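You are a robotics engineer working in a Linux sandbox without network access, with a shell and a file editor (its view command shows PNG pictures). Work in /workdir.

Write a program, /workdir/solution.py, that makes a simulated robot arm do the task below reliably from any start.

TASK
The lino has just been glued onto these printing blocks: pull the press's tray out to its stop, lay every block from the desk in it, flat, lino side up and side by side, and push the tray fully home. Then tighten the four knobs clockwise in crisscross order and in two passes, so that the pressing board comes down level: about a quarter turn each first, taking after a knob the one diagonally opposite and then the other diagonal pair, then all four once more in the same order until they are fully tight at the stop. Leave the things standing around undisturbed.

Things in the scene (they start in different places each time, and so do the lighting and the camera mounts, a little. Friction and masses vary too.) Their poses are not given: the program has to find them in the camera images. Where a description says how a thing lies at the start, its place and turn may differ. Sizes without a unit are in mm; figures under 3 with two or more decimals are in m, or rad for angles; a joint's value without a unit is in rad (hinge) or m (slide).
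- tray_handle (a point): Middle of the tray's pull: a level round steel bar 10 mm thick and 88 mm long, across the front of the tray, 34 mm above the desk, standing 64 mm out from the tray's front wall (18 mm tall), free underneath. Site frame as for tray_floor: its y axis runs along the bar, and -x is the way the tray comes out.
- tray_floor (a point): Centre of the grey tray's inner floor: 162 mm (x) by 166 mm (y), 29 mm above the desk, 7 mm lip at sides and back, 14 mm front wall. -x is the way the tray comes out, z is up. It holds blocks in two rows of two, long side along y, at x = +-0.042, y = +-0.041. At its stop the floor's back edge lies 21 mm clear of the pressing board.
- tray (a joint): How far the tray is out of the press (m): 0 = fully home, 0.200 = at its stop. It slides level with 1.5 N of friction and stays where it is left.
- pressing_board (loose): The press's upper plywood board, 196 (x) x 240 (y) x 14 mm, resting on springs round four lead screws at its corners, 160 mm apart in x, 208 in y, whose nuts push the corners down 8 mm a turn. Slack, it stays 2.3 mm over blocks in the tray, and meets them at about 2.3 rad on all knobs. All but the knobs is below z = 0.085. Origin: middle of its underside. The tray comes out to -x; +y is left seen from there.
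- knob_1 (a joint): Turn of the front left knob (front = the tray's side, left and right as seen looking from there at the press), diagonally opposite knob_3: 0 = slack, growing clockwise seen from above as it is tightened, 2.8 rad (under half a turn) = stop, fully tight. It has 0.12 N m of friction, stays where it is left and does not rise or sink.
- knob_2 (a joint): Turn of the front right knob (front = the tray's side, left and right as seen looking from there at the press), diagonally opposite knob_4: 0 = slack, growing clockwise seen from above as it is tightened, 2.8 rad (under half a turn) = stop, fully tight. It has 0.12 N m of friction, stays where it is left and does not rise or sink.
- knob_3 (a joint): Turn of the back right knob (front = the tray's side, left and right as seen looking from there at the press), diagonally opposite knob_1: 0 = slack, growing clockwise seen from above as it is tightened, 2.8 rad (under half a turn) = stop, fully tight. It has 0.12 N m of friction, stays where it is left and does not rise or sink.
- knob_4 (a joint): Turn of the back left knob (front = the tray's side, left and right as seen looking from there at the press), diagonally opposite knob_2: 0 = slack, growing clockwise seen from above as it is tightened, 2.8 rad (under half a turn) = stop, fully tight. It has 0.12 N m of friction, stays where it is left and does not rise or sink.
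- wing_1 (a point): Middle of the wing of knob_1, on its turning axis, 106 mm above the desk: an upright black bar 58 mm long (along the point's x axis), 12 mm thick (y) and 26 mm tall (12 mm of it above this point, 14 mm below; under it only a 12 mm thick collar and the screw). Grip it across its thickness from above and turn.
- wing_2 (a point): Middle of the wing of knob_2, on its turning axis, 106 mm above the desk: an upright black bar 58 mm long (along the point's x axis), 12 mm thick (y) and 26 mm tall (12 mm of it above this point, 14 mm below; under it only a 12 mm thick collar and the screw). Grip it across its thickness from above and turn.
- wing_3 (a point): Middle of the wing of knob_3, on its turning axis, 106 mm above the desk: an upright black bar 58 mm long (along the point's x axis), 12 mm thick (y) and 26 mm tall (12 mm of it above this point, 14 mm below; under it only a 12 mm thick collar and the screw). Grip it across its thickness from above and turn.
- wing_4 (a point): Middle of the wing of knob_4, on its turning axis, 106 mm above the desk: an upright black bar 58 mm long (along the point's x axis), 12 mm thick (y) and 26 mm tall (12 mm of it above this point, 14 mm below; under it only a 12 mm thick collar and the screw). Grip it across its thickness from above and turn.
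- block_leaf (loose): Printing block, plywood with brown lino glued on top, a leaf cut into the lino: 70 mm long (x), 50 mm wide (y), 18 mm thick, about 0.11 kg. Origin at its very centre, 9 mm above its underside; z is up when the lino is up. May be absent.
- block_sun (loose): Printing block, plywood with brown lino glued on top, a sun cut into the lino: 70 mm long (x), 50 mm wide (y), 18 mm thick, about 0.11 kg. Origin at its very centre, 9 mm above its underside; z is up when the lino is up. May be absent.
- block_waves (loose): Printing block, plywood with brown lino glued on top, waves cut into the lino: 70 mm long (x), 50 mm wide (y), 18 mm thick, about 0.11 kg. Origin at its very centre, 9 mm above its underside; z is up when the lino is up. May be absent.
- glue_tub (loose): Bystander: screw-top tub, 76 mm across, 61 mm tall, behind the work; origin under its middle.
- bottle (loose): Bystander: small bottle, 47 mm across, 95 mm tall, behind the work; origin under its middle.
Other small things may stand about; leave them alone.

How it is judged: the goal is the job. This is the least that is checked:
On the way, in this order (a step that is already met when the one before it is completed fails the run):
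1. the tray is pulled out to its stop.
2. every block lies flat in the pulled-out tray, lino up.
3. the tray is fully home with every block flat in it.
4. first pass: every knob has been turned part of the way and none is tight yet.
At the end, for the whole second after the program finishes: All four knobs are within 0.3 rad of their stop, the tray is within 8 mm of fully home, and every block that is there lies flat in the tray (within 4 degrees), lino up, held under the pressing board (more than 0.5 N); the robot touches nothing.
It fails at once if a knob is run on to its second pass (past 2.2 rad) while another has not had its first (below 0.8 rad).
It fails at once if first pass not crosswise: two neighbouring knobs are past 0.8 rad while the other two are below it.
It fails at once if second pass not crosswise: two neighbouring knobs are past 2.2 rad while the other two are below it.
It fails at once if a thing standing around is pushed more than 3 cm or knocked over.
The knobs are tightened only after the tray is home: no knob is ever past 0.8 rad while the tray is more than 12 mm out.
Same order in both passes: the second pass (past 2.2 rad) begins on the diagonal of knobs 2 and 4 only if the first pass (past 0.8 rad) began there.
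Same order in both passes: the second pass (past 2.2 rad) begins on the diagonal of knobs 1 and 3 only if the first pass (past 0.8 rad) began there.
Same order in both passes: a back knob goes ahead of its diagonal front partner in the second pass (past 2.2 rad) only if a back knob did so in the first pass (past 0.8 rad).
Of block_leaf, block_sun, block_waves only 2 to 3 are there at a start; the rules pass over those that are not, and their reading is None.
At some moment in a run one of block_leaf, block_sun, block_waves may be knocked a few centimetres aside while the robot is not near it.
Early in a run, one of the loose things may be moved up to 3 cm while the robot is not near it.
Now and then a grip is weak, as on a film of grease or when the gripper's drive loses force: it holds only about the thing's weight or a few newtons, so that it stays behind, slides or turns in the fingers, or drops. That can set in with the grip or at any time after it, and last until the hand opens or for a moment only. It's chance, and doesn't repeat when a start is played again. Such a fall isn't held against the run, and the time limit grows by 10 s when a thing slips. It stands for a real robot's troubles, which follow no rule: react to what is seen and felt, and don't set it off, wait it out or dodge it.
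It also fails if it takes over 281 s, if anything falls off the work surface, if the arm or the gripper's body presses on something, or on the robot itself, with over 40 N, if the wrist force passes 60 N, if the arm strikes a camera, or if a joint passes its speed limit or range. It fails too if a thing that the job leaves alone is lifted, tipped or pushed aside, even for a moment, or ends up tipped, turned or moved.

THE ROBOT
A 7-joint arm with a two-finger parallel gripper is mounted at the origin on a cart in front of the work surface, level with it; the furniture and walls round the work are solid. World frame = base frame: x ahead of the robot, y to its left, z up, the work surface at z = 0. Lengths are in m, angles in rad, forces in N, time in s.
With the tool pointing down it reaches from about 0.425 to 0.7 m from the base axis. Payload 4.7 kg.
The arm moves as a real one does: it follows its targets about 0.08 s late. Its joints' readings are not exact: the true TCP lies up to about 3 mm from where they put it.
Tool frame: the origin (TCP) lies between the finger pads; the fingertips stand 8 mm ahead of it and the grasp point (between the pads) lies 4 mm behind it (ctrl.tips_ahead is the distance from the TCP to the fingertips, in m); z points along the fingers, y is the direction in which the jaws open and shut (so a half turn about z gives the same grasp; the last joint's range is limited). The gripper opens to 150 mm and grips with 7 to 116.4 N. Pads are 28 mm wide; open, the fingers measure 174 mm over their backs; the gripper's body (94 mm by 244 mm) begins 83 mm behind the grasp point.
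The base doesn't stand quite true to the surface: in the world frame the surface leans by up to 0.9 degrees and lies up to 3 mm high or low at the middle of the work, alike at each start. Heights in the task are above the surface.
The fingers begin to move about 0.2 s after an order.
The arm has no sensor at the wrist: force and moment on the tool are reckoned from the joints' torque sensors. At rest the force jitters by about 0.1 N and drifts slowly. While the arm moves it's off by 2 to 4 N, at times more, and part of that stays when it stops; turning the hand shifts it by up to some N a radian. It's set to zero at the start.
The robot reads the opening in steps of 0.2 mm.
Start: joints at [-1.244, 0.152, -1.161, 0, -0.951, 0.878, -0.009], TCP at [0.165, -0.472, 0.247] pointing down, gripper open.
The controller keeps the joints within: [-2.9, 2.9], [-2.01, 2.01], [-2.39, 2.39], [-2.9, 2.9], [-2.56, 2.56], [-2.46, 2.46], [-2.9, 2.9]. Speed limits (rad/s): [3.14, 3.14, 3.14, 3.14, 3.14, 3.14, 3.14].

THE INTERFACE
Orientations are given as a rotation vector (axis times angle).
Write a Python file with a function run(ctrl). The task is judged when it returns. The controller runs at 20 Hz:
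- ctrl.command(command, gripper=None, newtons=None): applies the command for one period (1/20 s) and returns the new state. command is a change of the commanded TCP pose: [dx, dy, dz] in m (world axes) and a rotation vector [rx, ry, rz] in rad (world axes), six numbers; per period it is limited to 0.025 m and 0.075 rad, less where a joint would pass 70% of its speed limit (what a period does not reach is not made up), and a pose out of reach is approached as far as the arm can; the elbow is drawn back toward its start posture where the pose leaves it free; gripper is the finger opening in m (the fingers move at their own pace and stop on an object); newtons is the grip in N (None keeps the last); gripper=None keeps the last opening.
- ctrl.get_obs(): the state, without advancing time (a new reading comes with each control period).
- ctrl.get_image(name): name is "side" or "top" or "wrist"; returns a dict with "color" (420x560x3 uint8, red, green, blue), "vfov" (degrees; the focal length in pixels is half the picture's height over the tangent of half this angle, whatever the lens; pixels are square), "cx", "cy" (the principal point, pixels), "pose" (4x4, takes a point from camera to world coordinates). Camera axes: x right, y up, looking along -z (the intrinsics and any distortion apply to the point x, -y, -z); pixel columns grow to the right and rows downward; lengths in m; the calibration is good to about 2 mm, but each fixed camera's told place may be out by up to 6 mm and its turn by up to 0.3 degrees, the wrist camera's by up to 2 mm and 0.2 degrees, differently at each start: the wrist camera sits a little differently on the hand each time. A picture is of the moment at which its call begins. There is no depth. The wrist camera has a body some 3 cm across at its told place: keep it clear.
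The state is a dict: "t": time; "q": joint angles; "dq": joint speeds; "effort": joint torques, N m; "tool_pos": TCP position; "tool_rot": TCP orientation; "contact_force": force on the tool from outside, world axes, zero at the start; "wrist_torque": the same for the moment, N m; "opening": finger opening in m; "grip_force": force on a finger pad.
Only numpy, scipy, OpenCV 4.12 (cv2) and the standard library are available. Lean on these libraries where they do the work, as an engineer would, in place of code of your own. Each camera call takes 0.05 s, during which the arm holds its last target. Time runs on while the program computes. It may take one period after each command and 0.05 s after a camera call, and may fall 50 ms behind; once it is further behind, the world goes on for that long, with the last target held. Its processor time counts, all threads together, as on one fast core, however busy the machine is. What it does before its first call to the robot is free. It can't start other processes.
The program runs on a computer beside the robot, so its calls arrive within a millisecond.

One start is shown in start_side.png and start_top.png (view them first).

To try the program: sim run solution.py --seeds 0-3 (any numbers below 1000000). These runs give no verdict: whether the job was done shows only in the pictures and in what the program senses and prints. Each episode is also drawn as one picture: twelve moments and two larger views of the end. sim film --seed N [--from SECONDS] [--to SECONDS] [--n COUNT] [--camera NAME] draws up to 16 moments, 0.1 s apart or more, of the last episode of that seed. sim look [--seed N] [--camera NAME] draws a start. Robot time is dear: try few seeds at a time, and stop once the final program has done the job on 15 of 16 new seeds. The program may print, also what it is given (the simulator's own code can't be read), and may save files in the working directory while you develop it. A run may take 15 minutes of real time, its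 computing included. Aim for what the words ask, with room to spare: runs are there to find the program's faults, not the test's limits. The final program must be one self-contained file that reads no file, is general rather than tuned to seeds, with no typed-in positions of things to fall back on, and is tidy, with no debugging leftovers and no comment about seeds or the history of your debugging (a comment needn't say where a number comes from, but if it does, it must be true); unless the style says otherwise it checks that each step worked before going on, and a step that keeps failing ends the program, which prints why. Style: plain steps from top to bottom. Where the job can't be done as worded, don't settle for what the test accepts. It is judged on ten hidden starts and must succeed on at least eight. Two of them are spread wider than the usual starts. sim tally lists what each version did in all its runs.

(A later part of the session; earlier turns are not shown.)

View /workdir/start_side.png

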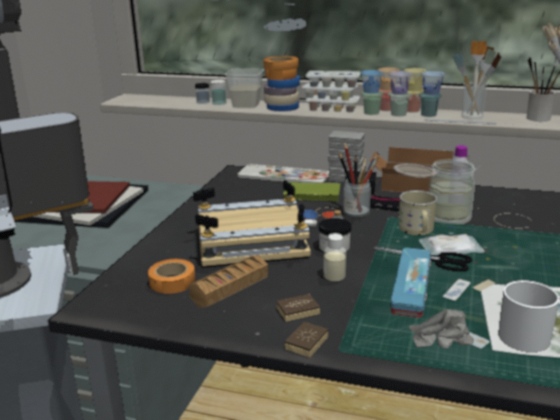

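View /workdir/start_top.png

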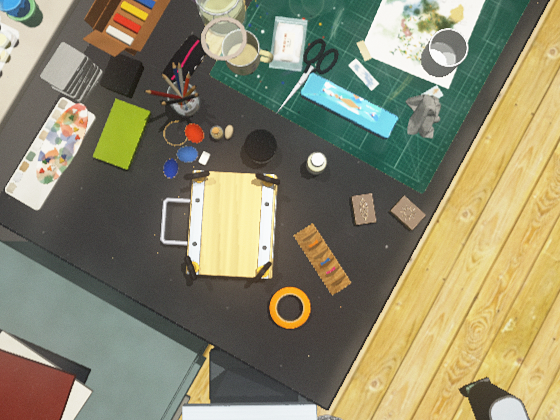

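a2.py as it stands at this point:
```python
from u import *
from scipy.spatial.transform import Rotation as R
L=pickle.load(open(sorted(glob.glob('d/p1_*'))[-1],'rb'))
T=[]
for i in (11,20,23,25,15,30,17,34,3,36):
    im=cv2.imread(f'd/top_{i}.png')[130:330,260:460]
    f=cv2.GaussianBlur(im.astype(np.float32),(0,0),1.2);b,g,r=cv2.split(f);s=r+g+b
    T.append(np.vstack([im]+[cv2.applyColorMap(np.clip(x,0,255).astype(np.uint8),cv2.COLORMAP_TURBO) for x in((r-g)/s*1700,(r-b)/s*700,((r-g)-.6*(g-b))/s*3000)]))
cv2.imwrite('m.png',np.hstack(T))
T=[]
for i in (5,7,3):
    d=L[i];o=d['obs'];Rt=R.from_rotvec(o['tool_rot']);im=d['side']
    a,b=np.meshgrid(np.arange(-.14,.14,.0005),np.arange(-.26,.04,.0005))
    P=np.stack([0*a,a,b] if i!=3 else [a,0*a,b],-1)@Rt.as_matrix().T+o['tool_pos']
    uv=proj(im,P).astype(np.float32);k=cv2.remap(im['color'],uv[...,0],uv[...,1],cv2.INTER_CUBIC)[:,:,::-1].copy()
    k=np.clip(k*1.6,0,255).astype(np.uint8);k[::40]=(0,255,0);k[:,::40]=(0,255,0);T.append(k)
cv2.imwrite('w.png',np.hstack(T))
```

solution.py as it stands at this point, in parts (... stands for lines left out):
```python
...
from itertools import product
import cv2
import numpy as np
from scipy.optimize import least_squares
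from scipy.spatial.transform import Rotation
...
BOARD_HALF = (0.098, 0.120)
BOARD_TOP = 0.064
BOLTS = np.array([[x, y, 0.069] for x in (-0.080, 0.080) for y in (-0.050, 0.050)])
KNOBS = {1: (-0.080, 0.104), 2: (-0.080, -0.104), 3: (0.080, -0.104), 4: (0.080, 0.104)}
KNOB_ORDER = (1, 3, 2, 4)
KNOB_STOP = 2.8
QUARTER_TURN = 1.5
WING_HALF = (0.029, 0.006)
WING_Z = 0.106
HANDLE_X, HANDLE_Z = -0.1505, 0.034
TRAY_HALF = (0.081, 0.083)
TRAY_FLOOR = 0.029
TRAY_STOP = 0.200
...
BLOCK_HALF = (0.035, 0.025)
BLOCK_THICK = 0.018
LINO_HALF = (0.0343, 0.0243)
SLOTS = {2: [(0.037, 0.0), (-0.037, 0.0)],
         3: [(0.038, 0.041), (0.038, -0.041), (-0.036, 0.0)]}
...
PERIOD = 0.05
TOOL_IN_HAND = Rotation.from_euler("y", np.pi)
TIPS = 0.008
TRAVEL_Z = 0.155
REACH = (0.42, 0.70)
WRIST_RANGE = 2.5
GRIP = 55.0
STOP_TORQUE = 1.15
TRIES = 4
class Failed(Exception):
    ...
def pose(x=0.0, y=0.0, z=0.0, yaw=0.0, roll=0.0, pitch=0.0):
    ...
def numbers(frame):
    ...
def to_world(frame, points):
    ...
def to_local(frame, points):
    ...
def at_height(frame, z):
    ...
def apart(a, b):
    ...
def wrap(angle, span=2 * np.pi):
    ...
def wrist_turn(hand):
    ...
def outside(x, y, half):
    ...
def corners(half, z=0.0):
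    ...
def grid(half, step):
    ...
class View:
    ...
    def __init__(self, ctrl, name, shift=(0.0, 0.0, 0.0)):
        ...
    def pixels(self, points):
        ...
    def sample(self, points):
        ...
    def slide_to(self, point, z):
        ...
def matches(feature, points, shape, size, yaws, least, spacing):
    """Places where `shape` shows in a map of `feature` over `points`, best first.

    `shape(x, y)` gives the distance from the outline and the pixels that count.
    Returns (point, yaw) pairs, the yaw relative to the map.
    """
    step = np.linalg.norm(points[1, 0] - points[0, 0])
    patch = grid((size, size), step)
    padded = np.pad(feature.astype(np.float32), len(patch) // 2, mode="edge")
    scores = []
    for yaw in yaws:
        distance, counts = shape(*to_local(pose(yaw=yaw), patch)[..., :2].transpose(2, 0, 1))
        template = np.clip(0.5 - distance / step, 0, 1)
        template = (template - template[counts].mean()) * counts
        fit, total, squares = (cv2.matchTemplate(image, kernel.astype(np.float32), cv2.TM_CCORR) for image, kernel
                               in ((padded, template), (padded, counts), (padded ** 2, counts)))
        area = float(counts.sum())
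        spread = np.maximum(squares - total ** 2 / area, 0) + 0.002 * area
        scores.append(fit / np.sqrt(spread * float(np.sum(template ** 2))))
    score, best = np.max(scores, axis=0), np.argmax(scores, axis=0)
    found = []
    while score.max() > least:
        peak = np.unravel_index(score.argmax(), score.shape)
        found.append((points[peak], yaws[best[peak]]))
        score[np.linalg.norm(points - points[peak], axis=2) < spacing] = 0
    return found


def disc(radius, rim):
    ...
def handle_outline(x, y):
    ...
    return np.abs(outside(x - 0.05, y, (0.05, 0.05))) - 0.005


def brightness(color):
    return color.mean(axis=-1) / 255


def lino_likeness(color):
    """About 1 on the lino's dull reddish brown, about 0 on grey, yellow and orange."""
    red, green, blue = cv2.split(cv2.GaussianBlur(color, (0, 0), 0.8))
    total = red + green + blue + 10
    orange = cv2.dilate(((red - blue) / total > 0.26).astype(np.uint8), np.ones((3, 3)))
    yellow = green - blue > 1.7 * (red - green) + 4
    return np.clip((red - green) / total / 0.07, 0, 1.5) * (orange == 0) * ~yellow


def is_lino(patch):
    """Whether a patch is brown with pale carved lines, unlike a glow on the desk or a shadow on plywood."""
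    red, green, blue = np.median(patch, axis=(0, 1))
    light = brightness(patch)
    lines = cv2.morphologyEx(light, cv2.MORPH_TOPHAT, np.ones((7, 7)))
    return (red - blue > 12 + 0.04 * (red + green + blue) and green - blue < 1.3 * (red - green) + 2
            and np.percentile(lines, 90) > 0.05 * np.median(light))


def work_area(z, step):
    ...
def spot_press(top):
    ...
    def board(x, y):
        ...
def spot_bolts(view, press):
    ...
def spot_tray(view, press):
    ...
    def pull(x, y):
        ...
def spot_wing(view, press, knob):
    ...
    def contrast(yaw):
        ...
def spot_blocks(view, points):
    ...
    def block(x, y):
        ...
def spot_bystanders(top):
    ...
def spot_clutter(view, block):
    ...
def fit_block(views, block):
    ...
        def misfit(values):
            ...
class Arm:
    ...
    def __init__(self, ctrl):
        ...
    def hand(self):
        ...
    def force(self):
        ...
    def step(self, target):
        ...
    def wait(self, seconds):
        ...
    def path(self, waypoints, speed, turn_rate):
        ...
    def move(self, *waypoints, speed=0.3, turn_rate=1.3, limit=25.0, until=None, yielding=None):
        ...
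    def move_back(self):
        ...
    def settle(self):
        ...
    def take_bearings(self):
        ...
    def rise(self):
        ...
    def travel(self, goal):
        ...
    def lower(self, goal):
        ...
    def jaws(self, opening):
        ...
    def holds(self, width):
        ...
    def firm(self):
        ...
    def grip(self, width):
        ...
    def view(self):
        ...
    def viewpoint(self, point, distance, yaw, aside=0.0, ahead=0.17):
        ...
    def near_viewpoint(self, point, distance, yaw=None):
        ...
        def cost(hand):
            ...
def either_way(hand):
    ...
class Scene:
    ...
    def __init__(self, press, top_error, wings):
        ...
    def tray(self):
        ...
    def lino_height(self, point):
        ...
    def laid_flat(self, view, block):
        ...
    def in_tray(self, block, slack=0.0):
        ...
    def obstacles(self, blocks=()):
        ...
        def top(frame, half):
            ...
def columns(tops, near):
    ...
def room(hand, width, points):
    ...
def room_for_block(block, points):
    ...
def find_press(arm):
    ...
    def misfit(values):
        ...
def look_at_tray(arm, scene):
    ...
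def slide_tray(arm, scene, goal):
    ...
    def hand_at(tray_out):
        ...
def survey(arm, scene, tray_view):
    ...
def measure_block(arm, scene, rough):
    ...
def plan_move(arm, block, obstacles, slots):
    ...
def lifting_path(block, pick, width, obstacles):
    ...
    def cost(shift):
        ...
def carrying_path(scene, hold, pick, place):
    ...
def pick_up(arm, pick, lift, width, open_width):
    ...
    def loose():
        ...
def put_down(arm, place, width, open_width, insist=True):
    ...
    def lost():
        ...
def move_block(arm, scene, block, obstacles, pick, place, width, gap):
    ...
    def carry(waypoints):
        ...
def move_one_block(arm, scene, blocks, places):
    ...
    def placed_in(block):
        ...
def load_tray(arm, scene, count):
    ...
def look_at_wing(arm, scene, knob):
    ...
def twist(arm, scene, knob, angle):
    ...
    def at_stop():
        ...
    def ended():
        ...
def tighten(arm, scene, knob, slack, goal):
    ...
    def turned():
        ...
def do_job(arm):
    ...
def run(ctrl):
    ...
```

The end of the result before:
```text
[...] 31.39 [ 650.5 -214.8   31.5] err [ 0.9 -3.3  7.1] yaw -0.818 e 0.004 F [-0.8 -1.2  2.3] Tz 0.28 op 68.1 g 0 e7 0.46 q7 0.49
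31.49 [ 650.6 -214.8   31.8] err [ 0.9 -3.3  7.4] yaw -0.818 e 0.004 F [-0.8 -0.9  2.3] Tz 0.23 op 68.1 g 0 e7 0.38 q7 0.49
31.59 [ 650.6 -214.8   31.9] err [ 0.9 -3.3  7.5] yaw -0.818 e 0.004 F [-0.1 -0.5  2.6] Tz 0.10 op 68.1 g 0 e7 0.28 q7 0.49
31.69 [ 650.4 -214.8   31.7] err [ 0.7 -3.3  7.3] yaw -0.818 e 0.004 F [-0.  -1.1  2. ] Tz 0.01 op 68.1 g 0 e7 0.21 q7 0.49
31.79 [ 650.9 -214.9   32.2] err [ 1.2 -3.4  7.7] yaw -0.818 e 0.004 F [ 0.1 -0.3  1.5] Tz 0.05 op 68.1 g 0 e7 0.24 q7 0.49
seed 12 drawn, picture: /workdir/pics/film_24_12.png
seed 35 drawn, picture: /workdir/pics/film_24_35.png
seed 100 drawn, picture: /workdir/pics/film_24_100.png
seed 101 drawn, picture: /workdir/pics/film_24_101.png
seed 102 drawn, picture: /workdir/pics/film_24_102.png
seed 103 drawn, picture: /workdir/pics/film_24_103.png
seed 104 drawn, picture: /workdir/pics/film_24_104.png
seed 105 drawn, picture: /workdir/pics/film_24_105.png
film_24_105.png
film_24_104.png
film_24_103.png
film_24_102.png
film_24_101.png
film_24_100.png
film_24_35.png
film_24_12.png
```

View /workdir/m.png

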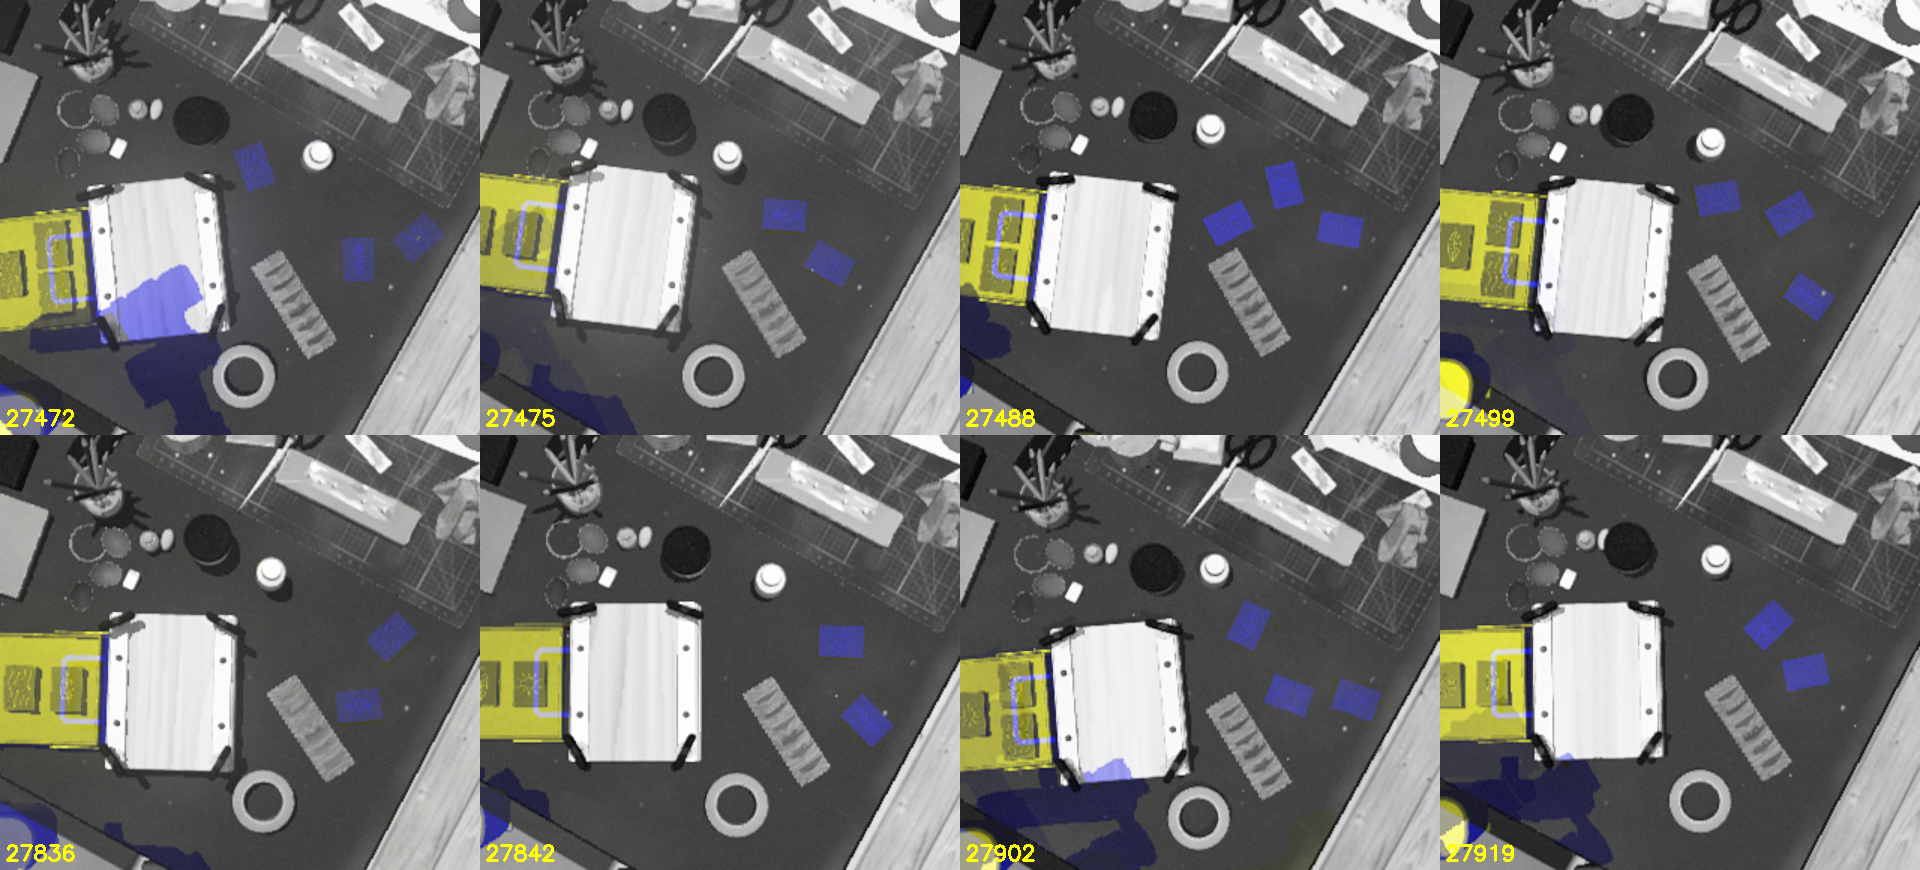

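```bash
cd /workdir; cat > drop.py <<'E'


_run2 = run
def run(ctrl):
    st = dict(n=0, open=0, ys=None, o=None)
    class D:
        tips_ahead = ctrl.tips_ahead
        def command(s, c, gripper=None, newtons=None):
            o = st['o']
            if st['open'] > 0: st['open'] -= 1; gripper = st['w']
            elif o is not None and st['ys'] and gripper == 0 and o['opening'] > .045 and o['tool_pos'][2] > .085:
                x = to_local(st['press'], o['tool_pos'])[0]
                if st['last'] > st['ys'][0] >= x:
                    print('DROP at press x', round(x, 3), st['ys'].pop(0)); st['open'] = 4; st['w'] = gripper = o['opening'] + .006
                st['last'] = x
            else: st['last'] = -9
            st['o'] = ctrl.command(c, gripper=gripper, newtons=newtons); return st['o']
        get_image = staticmethod(ctrl.get_image); get_obs = staticmethod(ctrl.get_obs)
    G = globals(); lt = G['load_tray']
    def load(arm, scene, count):
        st['press'] = scene.press
        st['ys'] = list(PLANS[int(np.argmin([abs(scene.press[0, 3] - k) for k in KEYS]))])
        lt(arm, scene, count); raise Failed('TEST OVER, loaded')
    G['load_tray'] = load
    _run2(D())
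KEYS = [0.5768, 0.5636, 0.5527, 0.5669]
PLANS = [(0.19, 0.03), (0.13, -0.17), (-0.075, 0.23), (-0.12, 0.10)]
E
cat solution.py wrap.py drop.py > dev2.py; time sim run dev2.py --seeds 100,101,102,104 > o.txt 2>&1;  grep -v -e 'lifting_path \[\]' -e find_press -e printed o.txt | cut -c1-170
```

```text
seed 100: ran (84.56 s, 2.01 s of it while the program computed)
  peaks (forces smoothed over 0.04 s; joint_speed as a share of its limit): {'wrist_N': 22.62, 'joint_speed': 0.57}
    [  20.9] tray 200 mm out
    [  21.6]     survey ([[0.5076, 0.0443, -0.011, 2.7348], [0.4401, 0.0842, -0.011, -3.1121]], 0.2)
    [  21.6] 0 of 2 blocks in the tray
    [  25.1]     measure_block (array([ 0.6329, -0.2086,  0.017 ,  1.5142, -0.0064,  0.0038]), 'dz', np.float64(-0.0013), 1328)
    [  25.1]     plan_move (array([ 0.007,  0.   , -0.005,  3.142, -0.   ,  0.   ]), array([0.589, 0.204]), 0.05, 0.0143)
    [  25.1]     lifting_path [array([0.014, 0.024, 0.012])]
    [  32.2] DROP at press x 0.189 0.19
    [  32.5] the block slipped out of the fingers
    [  35.5]     survey ([[0.5076, 0.0443, -0.011, 2.7348], [0.3442, 0.0227, -0.011, -2.2394]], 0.2)
    [  35.5] 0 of 2 blocks in the tray
    [  38.3]     measure_block 'NoneType' object is not subscriptable
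    [  41.0]     measure_block (array([ 0.586 , -0.2711,  0.018 ,  1.0686, -0.0064,  0.0038]), 'dz', np.float64(-0.0008), 0)
    [  41.0]     plan_move (array([-0.   ,  0.   , -0.005, -0.   , -0.   ,  0.   ]), array([0.596, 0.203]), 0.05, 0.05)
    [  47.7] DROP at press x 0.028 0.03
    [  48.0] the block slipped out of the fingers
    [  50.4]     survey ([[0.1701, -0.0062, 0.0529, 1.8621], [0.3442, 0.0227, -0.011, -2.2394]], 0.2)
    [  50.4] 0 of 2 blocks in the tray
    [  53.0]     measure_block (array([ 0.5758,  0.0729,  0.08  ,  0.2009, -0.0064,  0.0038]), 'dz', np.float64(-0.0007), 0)
    [  53.0]     plan_move (array([ 0.   ,  0.   , -0.005, -0.   ,  0.   ,  0.   ]), array([0.596, 0.203]), 0.05, 0.0319)
    [  61.8] block laid down
    [  64.3]     survey ([[0.0386, 0.0005, 0.018, -1.5679], [0.3442, 0.0227, -0.011, -2.3267]], 0.2)
    [  64.3] 1 of 2 blocks in the tray
    [  67.0]     measure_block 'NoneType' object is not subscriptable
    [  67.0]     plan_move True
    [  69.7]     survey ([[0.0382, -0.0001, 0.018, -1.5755], [0.3442, 0.0227, -0.011, -2.2394]], 0.2)
    [  69.7] 1 of 2 blocks in the tray
    [  72.4]     measure_block 'NoneType' object is not subscriptable
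    [  72.4]     plan_move True
    [  75.0]     survey ([[0.0383, 0.0005, 0.018, -1.5684], [0.3442, 0.0227, -0.011, -2.2394]], 0.2)
    [  75.0] 1 of 2 blocks in the tray
    [  77.7]     measure_block 'NoneType' object is not subscriptable
    [  77.7]     plan_move True
    [  80.4]     survey ([[0.0384, -0.0, 0.018, -1.5564], [0.3442, 0.0227, -0.011, -2.3267]], 0.2)
    [  80.4] 1 of 2 blocks in the tray
    [  83.1]     measure_block 'NoneType' object is not subscriptable
    [  83.1]     plan_move True
    [  83.1] stopped: not every block could be found lino up, gripped and laid in the tray
    d/run_28274_5767.pkl
seed 101: ran (83.6 s, 2.0 s of it while the program computed)
  peaks (forces smoothed over 0.04 s; joint_speed as a share of its limit): {'wrist_N': 19.43, 'joint_speed': 0.57}
    [  21.0] tray 200 mm out
    [  21.7]     survey ([[0.3664, 0.1126, -0.011, -2.9009], [0.4851, 0.0978, -0.011, -2.5518], [0.5236, -0.0324, -0.011, 2.5969]], 0.2)
    [  21.7] 0 of 3 blocks in the tray
    [  25.1]     measure_block (array([ 0.6661, -0.1559,  0.0173,  1.7699, -0.0039,  0.0056]), 'dz', np.float64(-0.0004), 100)
    [  25.1]     plan_move (array([-0.   , -0.   , -0.001,  3.142, -0.   ,  0.   ]), array([0.616, 0.18 ]), 0.05, 0.0051)
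    [  25.1]     lifting_path [array([-0.016,  0.   ,  0.012])]
    [  32.7] DROP at press x 0.128 0.13
    [  33.0] the block slipped out of the fingers
    [  34.8]     survey ([[0.4851, 0.0978, -0.011, -2.5518], [0.5437, -0.0711, -0.011, 2.5969], [0.2502, -0.0053, 0.053, -2.3773]], 0.2)
    [  34.8] 0 of 3 blocks in the tray
    [  37.6]     measure_block (array([ 0.5562, -0.0318,  0.0869,  2.306 , -0.1251,  0.0616]), 'dz', np.float64(0.0051), 560)
    [  37.6]     plan_move (array([ 0.   ,  0.   , -0.005,  3.142, -0.   ,  0.   ]), array([0.615, 0.18 ]), 0.05, 0.0285)
    [  47.1] block laid down
    [  49.6]     survey ([[0.0384, 0.0396, 0.018, -1.5679], [0.4851, 0.0978, -0.011, -2.5518], [0.5437, -0.0711, -0.011, 2.5969]], 0.2)
    [  49.6] 1 of 3 blocks in the tray
    [  53.2]     measure_block (array([ 0.6443, -0.2727,  0.0184,  2.1345, -0.0039,  0.0056]), 'dz', np.float64(0.0001), 0)
    [  53.2]     plan_move (array([ 0.   ,  0.   , -0.005,  3.142, -0.   ,  0.   ]), array([0.534, 0.185]), 0.05, 0.05)
    [  64.7] block laid down
    [  67.2]     survey ([[0.0382, 0.0397, 0.018, -1.5637], [0.0385, -0.0403, 0.018, -1.5714], [0.5437, -0.0711, -0.011, 2.5969]], 0.2)
    [  67.2] 2 of 3 blocks in the tray
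    [  71.0]     measure_block (array([ 0.4712, -0.3217,  0.0185,  0.9808, -0.0039,  0.0056]), 'dz', np.float64(-0.001), 220)
    [  71.0]     plan_move (array([-0.   ,  0.   , -0.005,  0.   , -0.   ,  0.   ]), array([0.579, 0.257]), 0.05, 0.037)
    [  79.2] DROP at press x -0.179 -0.17
    [  79.5] the block slipped out of the fingers
    [  81.9]     survey ([[0.0385, 0.0399, 0.018, -1.5708], [0.0388, -0.0405, 0.018, -1.5762], [-0.0389, -0.0049, 0.018, -1.5846]], 0.2)
    [  81.9] 3 of 3 blocks in the tray
    [  81.9] stopped: TEST OVER, loaded
    d/run_28255_5636.pkl
seed 102: ran (64.68 s, 2.43 s of it while the program computed)
  peaks (forces smoothed over 0.04 s; joint_speed as a share of its limit): {'wrist_N': 19.0, 'joint_speed': 0.58}
    [  20.7] tray 200 mm out
    [  21.4]     survey ([[0.5148, 0.1283, -0.011, -2.3932], [0.4968, -0.0155, -0.011, -3.0041]], 0.2)
    [  21.4] 0 of 2 blocks in the tray
    [  25.1]     measure_block (array([ 0.524 , -0.2544,  0.016 ,  1.6504, -0.0033,  0.008 ]), 'dz', np.float64(-0.0006), 1309)
    [  25.1]     plan_move (array([ 0.   ,  0.   , -0.005,  3.142, -0.   ,  0.   ]), array([0.561, 0.203]), 0.05, 0.0179)
    [  33.1] DROP at press x -0.078 -0.075
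    [  33.4] the block slipped out of the fingers
    [  35.6]     survey ([[0.0402, -0.0033, 0.018, -1.5714], [0.5148, 0.1283, -0.011, -2.3932]], 0.2)
    [  35.6] 1 of 2 blocks in the tray
    [  39.4]     measure_block (array([ 0.6656, -0.2797,  0.0164,  2.3016, -0.0033,  0.008 ]), 'dz', np.float64(0.0009), 0)
    [  39.4]     plan_move (array([ 0.   ,  0.   , -0.005,  3.142, -0.   ,  0.   ]), array([0.565, 0.277]), 0.05, 0.0179)
    [  45.3] DROP at press x 0.223 0.23
    [  45.6] the block slipped out of the fingers
    [  48.5]     survey ([[0.0403, -0.0031, 0.018, -1.56]], 0.2)
    [  48.5] 1 of 2 blocks in the tray
    [  48.5]     plan_move (array([ 0.   ,  0.   , -0.001,  3.142, -0.   ,  0.   ]), array([0.561, 0.203]), 0.05, 0.0243)
    [  51.1]     measure_block (array([ 0.5582,  0.201 ,  0.0435, -0.0404, -0.0033,  0.008 ]), 'dz', np.float64(-0.0003), 0)
    [  52.5]     survey ([[0.0401, -0.0034, 0.018, -1.5787]], 0.2)
    [  52.5] 1 of 2 blocks in the tray
    [  52.5]     plan_move (array([ 0.   ,  0.   , -0.001,  3.142, -0.   ,  0.   ]), array([0.561, 0.203]), 0.05, 0.0246)
    [  55.1]     measure_block (array([ 0.5583,  0.201 ,  0.043 , -0.0414, -0.0033,  0.008 ]), 'dz', np.float64(-0.0008), 0)
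    [  56.5]     survey ([[0.0402, -0.0034, 0.018, -1.5755]], 0.2)
    [  56.5] 1 of 2 blocks in the tray
    [  56.5]     plan_move (array([-0.   ,  0.   , -0.001,  3.142, -0.   ,  0.   ]), array([0.561, 0.203]), 0.05, 0.0246)
    [  59.1]     measure_block (array([ 0.5583,  0.201 ,  0.0423, -0.0386, -0.0033,  0.008 ]), 'dz', np.float64(-0.0015), 7)
    [  60.5]     survey ([[0.0405, -0.0034, 0.018, -1.5707]], 0.2)
    [  60.5] 1 of 2 blocks in the tray
    [  60.5]     plan_move (array([ 0.   ,  0.   , -0.001,  3.142, -0.   ,  0.   ]), array([0.561, 0.203]), 0.05, 0.0245)
    [  63.2]     measure_block (array([ 0.5582,  0.201 ,  0.0437, -0.0418, -0.0033,  0.008 ]), 'dz', np.float64(-0.0001), 0)
    [  63.2] stopped: not every block could be found lino up, gripped and laid in the tray
    d/run_28196_5527.pkl
seed 104: ran (67.79 s, 1.74 s of it while the program computed)
  peaks (forces smoothed over 0.04 s; joint_speed as a share of its limit): {'wrist_N': 19.78, 'joint_speed': 0.57}
    [  20.7] tray 199 mm out
    [  21.4]     survey ([[0.5533, -0.0608, -0.011, 2.3597], [0.5155, 0.0616, -0.011, -3.1381]], 0.199)
    [  21.4] 0 of 2 blocks in the tray
    [  25.3]     measure_block (array([ 0.6302, -0.2633,  0.0173,  1.5367, -0.001 ,  0.0049]), 'dz', np.float64(-0.0001), 0)
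    [  25.3]     plan_move (array([-0.   ,  0.   , -0.005, -0.   , -0.   ,  0.   ]), array([0.568, 0.219]), 0.05, 0.0363)
    [  30.2] weak grip on the block
    [  35.0] DROP at press x -0.129 -0.12
    [  35.3] the block slipped out of the fingers
    [  37.5]     survey ([[0.0359, -0.0006, 0.018, -1.6022], [0.5682, -0.0108, -0.011, 2.3597]], 0.199)
    [  37.5] 1 of 2 blocks in the tray
    [  41.3]     measure_block (array([ 0.556 , -0.3173,  0.0184,  0.7659, -0.001 ,  0.0049]), 'dz', np.float64(0.0006), 0)
    [  41.3]     plan_move (array([ 0.   ,  0.   , -0.005, -0.   , -0.   ,  0.   ]), array([0.568, 0.293]), 0.05, 0.05)
    [  48.0] DROP at press x 0.099 0.1
    [  48.3] the block slipped out of the fingers
    [  50.9]     survey ([[0.0361, -0.0005, 0.018, -1.5913], [0.2309, 0.0002, 0.053, 1.9233]], 0.199)
    [  50.9] 1 of 2 blocks in the tray
    [  53.8]     measure_block (array([ 0.5676,  0.0215,  0.0847,  0.3235, -0.1468,  0.0242]), 'dz', np.float64(0.0032), 0)
    [  53.8]     plan_move (array([ 0.   ,  0.   , -0.005,  0.   ,  0.   ,  0.   ]), array([0.568, 0.293]), 0.05, 0.0128)
    [  63.4] block laid down
    [  66.1]     survey ([[0.036, -0.0005, 0.018, -1.6038], [-0.0356, -0.0008, 0.018, 1.5794]], 0.199)
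    [  66.1] 2 of 2 blocks in the tray
    [  66.1] stopped: TEST OVER, loaded
    d/run_28184_5669.pkl
seed 100 drawn, picture: /workdir/pics/film_28_100.png
seed 101 drawn, picture: /workdir/pics/film_28_101.png
seed 102 drawn, picture: /workdir/pics/film_28_102.png
seed 104 drawn, picture: /workdir/pics/film_28_104.png
4 run

real	4m43.105s
user	0m0.066s
sys	0m0.021s
```

```bash
cd /workdir; python3 - <<'E'
import pickle,glob,cv2,numpy as np
z=lambda im:cv2.resize(im[130:320,190:443],(560,420),interpolation=cv2.INTER_CUBIC)
L=pickle.load(open(glob.glob('d/run_28274*')[0],'rb'))
i=[i for t,n,i,r in L['calls'] if n=='measure_block' and r[0] is None][1]
T=[z([im for t,n,im in L['images'] if n=='top'][-1]['color']),L['images'][i-1][2]['color'],L['images'][i][2]['color']]
L=pickle.load(open(glob.glob('d/run_28196*')[0],'rb'))
U=[z([im for t,n,im in L['images'] if n=='top'][-1]['color']),L['images'][-4][2]['color'],L['images'][-1][2]['color']]
cv2.imwrite('m.png',np.vstack([np.hstack(T),np.hstack(U)])[:,:,::-1])
E
sim film --seed 102 --from 45.2 --to 46.4 --n 4 --camera side
```

View /workdir/m.png

View /workdir/pics/part_2_102.png

```text
picture: /workdir/pics/part_2_102.png
```

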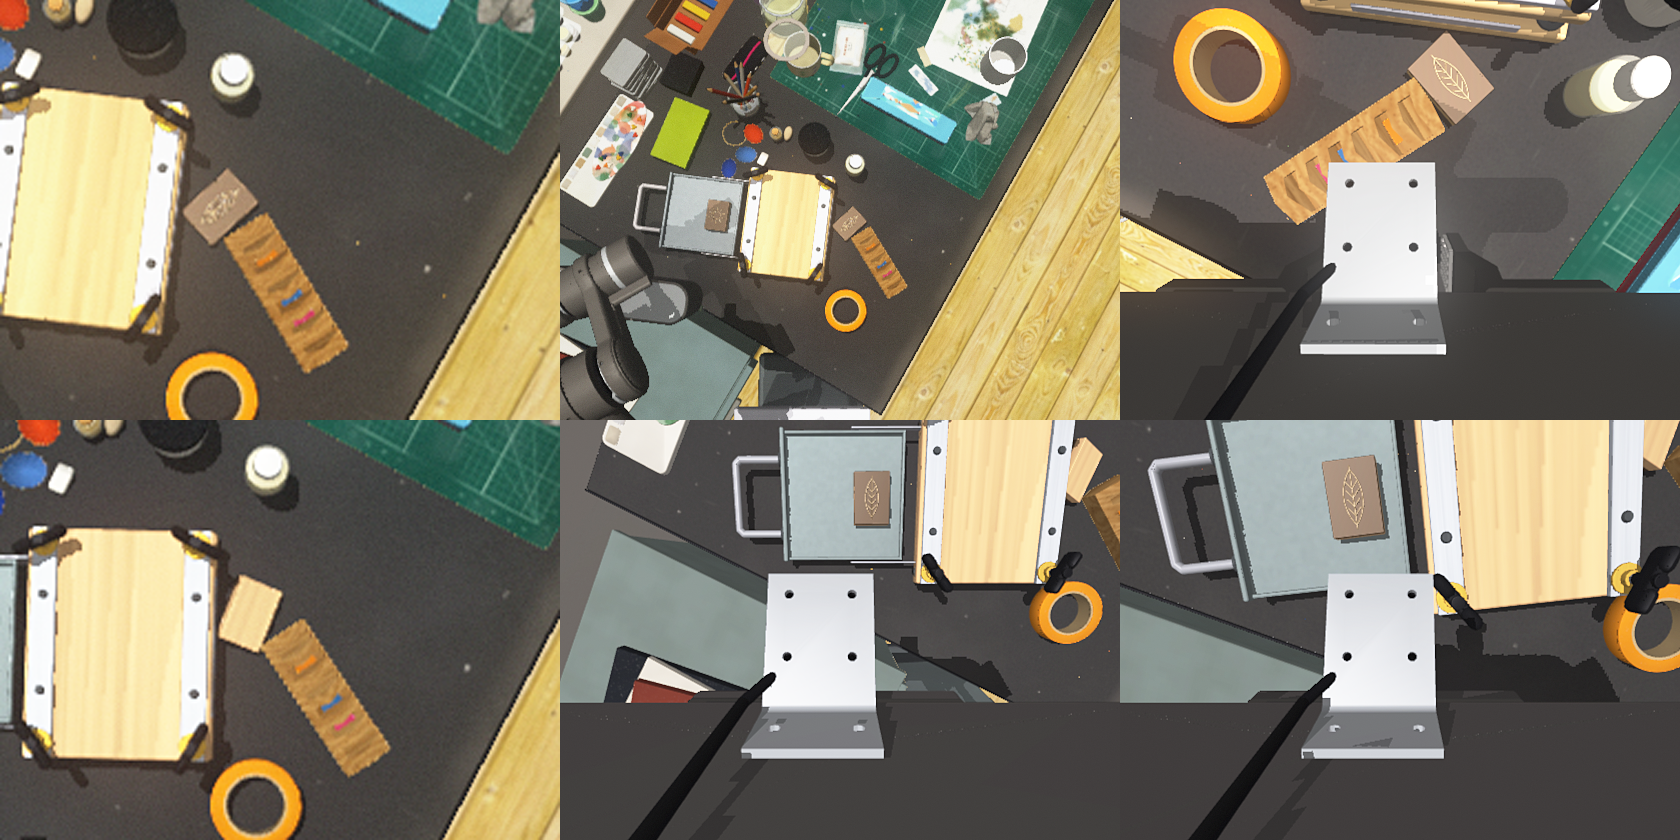

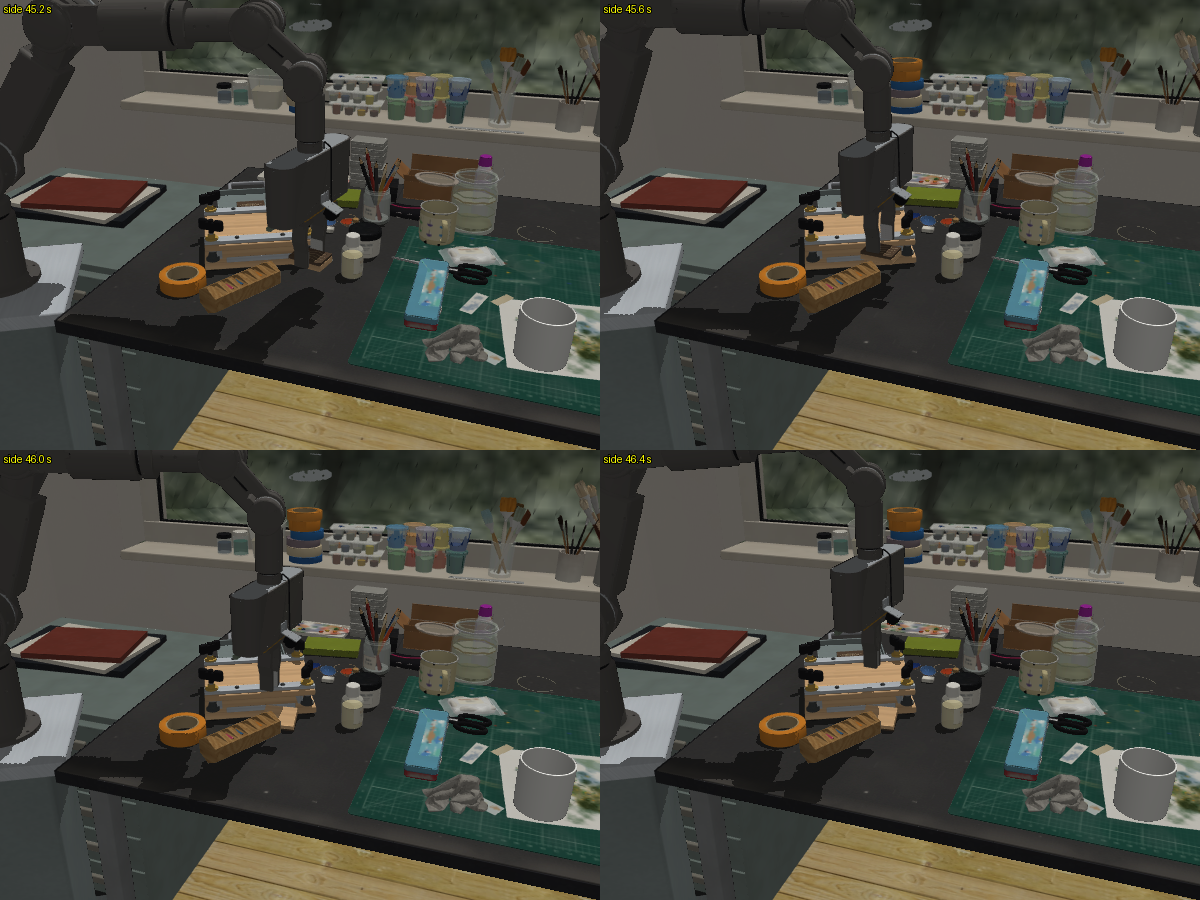

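```bash
cd /workdir; cat > t10.py <<'E'
import pickle,glob,numpy as np,collections
n=collections.Counter()
for run in sorted(glob.glob('d/run_*')):
    L=pickle.load(open(run,'rb'));t0=None
    for c,g,o in L['steps']:
        if g!=0: t0=None
        elif t0 is None and o['grip_force']>40: t0=o['t'];w=o['opening'];f=False;n[round(w,2) if w>.011 else 'h']+=1
        elif t0 and not f and o['grip_force']<30: f=True;print(run[6:11],f"w {w*1000:.0f} after {o['t']-t0:.2f} f {o['grip_force']:.0f}",end=' | ')
print(n)
E
python3 t10.py; cat > t11.py <<'E'
import pickle,glob,cv2,numpy as np,solution as S
class C:
    def __init__(s,im): s.im=im
    def get_image(s,n): return s.im
L=pickle.load(open(glob.glob('d/run_28274*')[0],'rb'))
i=[i for t,n,i,r in L['calls'] if n=='measure_block' and r[0] is None][1]
v=S.View(C(L['images'][i][2]),'wrist');P=S.grid((.1,.1),.0015)+(.583,-.105,.018);c,seen=v.sample(P)
print(S.spot_blocks(v,P));r,g,b=cv2.split(c);print(c[67,67],c[67,50],c[100,60],c[40,80])
lab=cv2.cvtColor(c/255,cv2.COLOR_RGB2Lab)
T=[c.astype(np.uint8)]+[np.dstack([np.clip(x,0,255).astype(np.uint8)]*3) for x in (S.lino_likeness(c)*170,(r-b)*3,lab[...,1]*20)]
cv2.imwrite('m.png',cv2.resize(np.hstack(T),None,fx=3,fy=3)[:,:,::-1])
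E
python3 t11.py
```

View /workdir/m.png

```text
25179 w 69 after 0.20 f 20 | 25179 w 70 after 0.15 f 25 | 25746 w 49 after 0.20 f 23 | 25746 w 50 after 0.25 f 7 | 25843 w 50 after 0.20 f 23 | 26816 w 50 after 0.20 f 19 | 26834 w 50 after 2.60 f 15 | 27902 w 70 after 0.20 f 13 | 27919 w 50 after 0.50 f 9 | 28184 w 50 after 0.20 f 23 | 28184 w 50 after 4.10 f 0 | 28184 w 50 after 3.25 f 0 | 28196 w 50 after 3.70 f 0 | 28196 w 50 after 2.50 f 0 | 28255 w 49 after 3.45 f 0 | 28255 w 50 after 4.45 f 0 | 28274 w 50 after 2.95 f 0 | 28274 w 50 after 3.30 f 0 | 28274 w 50 after 1.25 f 17 | Counter({0.01: 145, 0.05: 82, 'h': 44, 0.07: 27})
[]
[243.62598 225.99121 184.19336] [212.38672 177.26172 149.26172] [103.      96.      93.0625] [104.       94.63672  92.01953]
```

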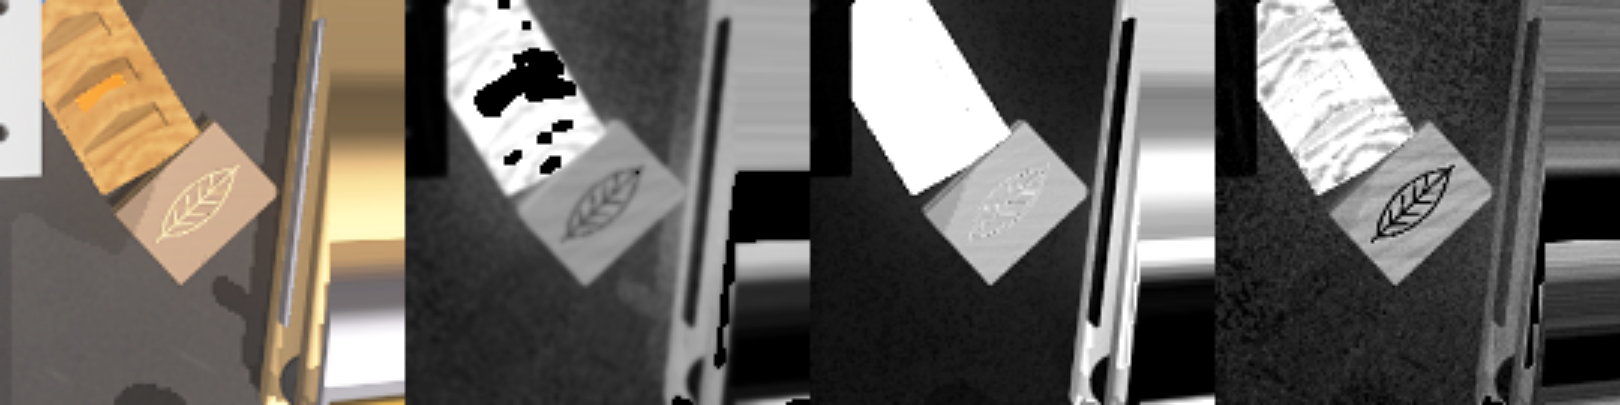

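```bash
cd /workdir; cp solution.py v1.py; python3 - <<'E'
exec(open('ed.py').read())
between("def lino_likeness","def is_lino",'''def lino_likeness(color):
    """1 on the lino's dull reddish brown, 0 on grey, yellow and orange."""
    red, green, blue = cv2.split(cv2.medianBlur(color, 5))
    total = red + green + blue + 10
    not_grey = (red - blue - 8 - 0.025 * total) / 15
    not_orange = (0.225 - (red - blue) / total) / 0.03
    not_yellow = (1.5 * (red - green) + 2 - (green - blue)) / 8
    return np.clip(np.min([not_grey, not_orange, not_yellow], axis=0), 0, 1)


''')
save()
E
cat > t12.py <<'E'
import pickle,glob,cv2,numpy as np,sys,importlib
S=importlib.import_module(sys.argv[1]);cv2.setNumThreads(1)
class C:
    def __init__(s,im): s.im=im
    def get_image(s,n): return s.im
m=S.matches;sc=[]
import inspect
exec(inspect.getsource(m).replace("found.append(","SC.append((points[peak],score.max()));found.append("),S.__dict__);S.SC=[]
def scores(v,P):
    S.SC.clear();B=S.spot_blocks(v,P)
    return B,[next(s for p,s in S.SC if np.allclose(p,b[:3,3])) for b in B]
base=pickle.load(open('d/p0.pkl','rb'))['top'];a=[];n=[]
for i in range(1,37):
    B,s=scores(S.View(C(dict(base,color=cv2.imread(f'd/top_{i}.png')[:,:,::-1])),'top'),S.work_area(.018,.0025));a+=s;n.append(len(B))
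print(sys.argv[1],n,'top',np.sort(a)[:5].round(2));w=[];tr=[];miss=0
for run in sorted(glob.glob('d/run_*'))[1:]:
  L=pickle.load(open(run,'rb'));press=L['calls'][0][3]
  for t,nm,i,r in L['calls']:
    if nm=='measure_block' and t<90:
      ok=r is not None and r[0] is not None
      if not ok and '28274' not in run: continue
      p=r[0][:3,3] if ok else np.array((.583,-.105,.018))
      for j in ((i,i-1) if ok else (i,)):
        B,s=scores(S.View(C(L['images'][j][2]),'wrist'),S.grid((.1,.1),.0015)+p)
        s=[x for b,x in zip(B,s) if np.linalg.norm(b[:3,3]-p)<.008];w.append(s[0] if s else 0)
        if not ok: print('hard',s)
    if nm=='survey' and t<90:
        B,s=scores(S.View(C(L['images'][i-1][2]),'wrist'),S.grid((.17,.17),.002)+S.to_world(press,(-.2,0,.047)));tr+=s
        miss+=sum(.03<b[2,3]<.07 for b in r)!=sum(abs(S.to_local(press,b[:3,3])[0]+.2)<.08 for b in B)
print('wrist',len(w),np.sort(w)[:10].round(2),'tray',len(tr),np.sort(tr)[:6].round(2),miss)
E
export OMP_NUM_THREADS=1; python3 t12.py v1 > a.txt & python3 t12.py solution; wait; cat a.txt
```

```text
solution [3, 3, 3, 2, 3, 2, 3, 3, 3, 3, 3, 3, 3, 3, 2, 3, 2, 3, 2, 3, 3, 2, 2, 3, 2, 2, 3, 3, 2, 3, 3, 2, 2, 3, 3, 3] top [0.86 0.86 0.87 0.87 0.88]
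hard [np.float32(0.87107295)]
hard [np.float32(0.86982566)]
hard [np.float32(0.86269855)]
hard [np.float32(0.87208813)]
hard [np.float32(0.86887187)]
wrist 187 [0.   0.81 0.82 0.86 0.86 0.87 0.87 0.87 0.87 0.87] tray 126 [0.84 0.84 0.86 0.86 0.86 0.86] 0
v1 [3, 3, 3, 2, 3, 2, 3, 3, 3, 3, 3, 3, 3, 3, 2, 3, 2, 3, 2, 3, 3, 2, 2, 3, 2, 2, 3, 3, 2, 3, 3, 2, 2, 3, 3, 3] top [0.81 0.83 0.85 0.86 0.87]
hard []
hard []
hard []
hard []
hard []
wrist 187 [0.   0.   0.   0.   0.   0.   0.81 0.81 0.83 0.84] tray 126 [0.86 0.9  0.92 0.92 0.92 0.93] 0
```

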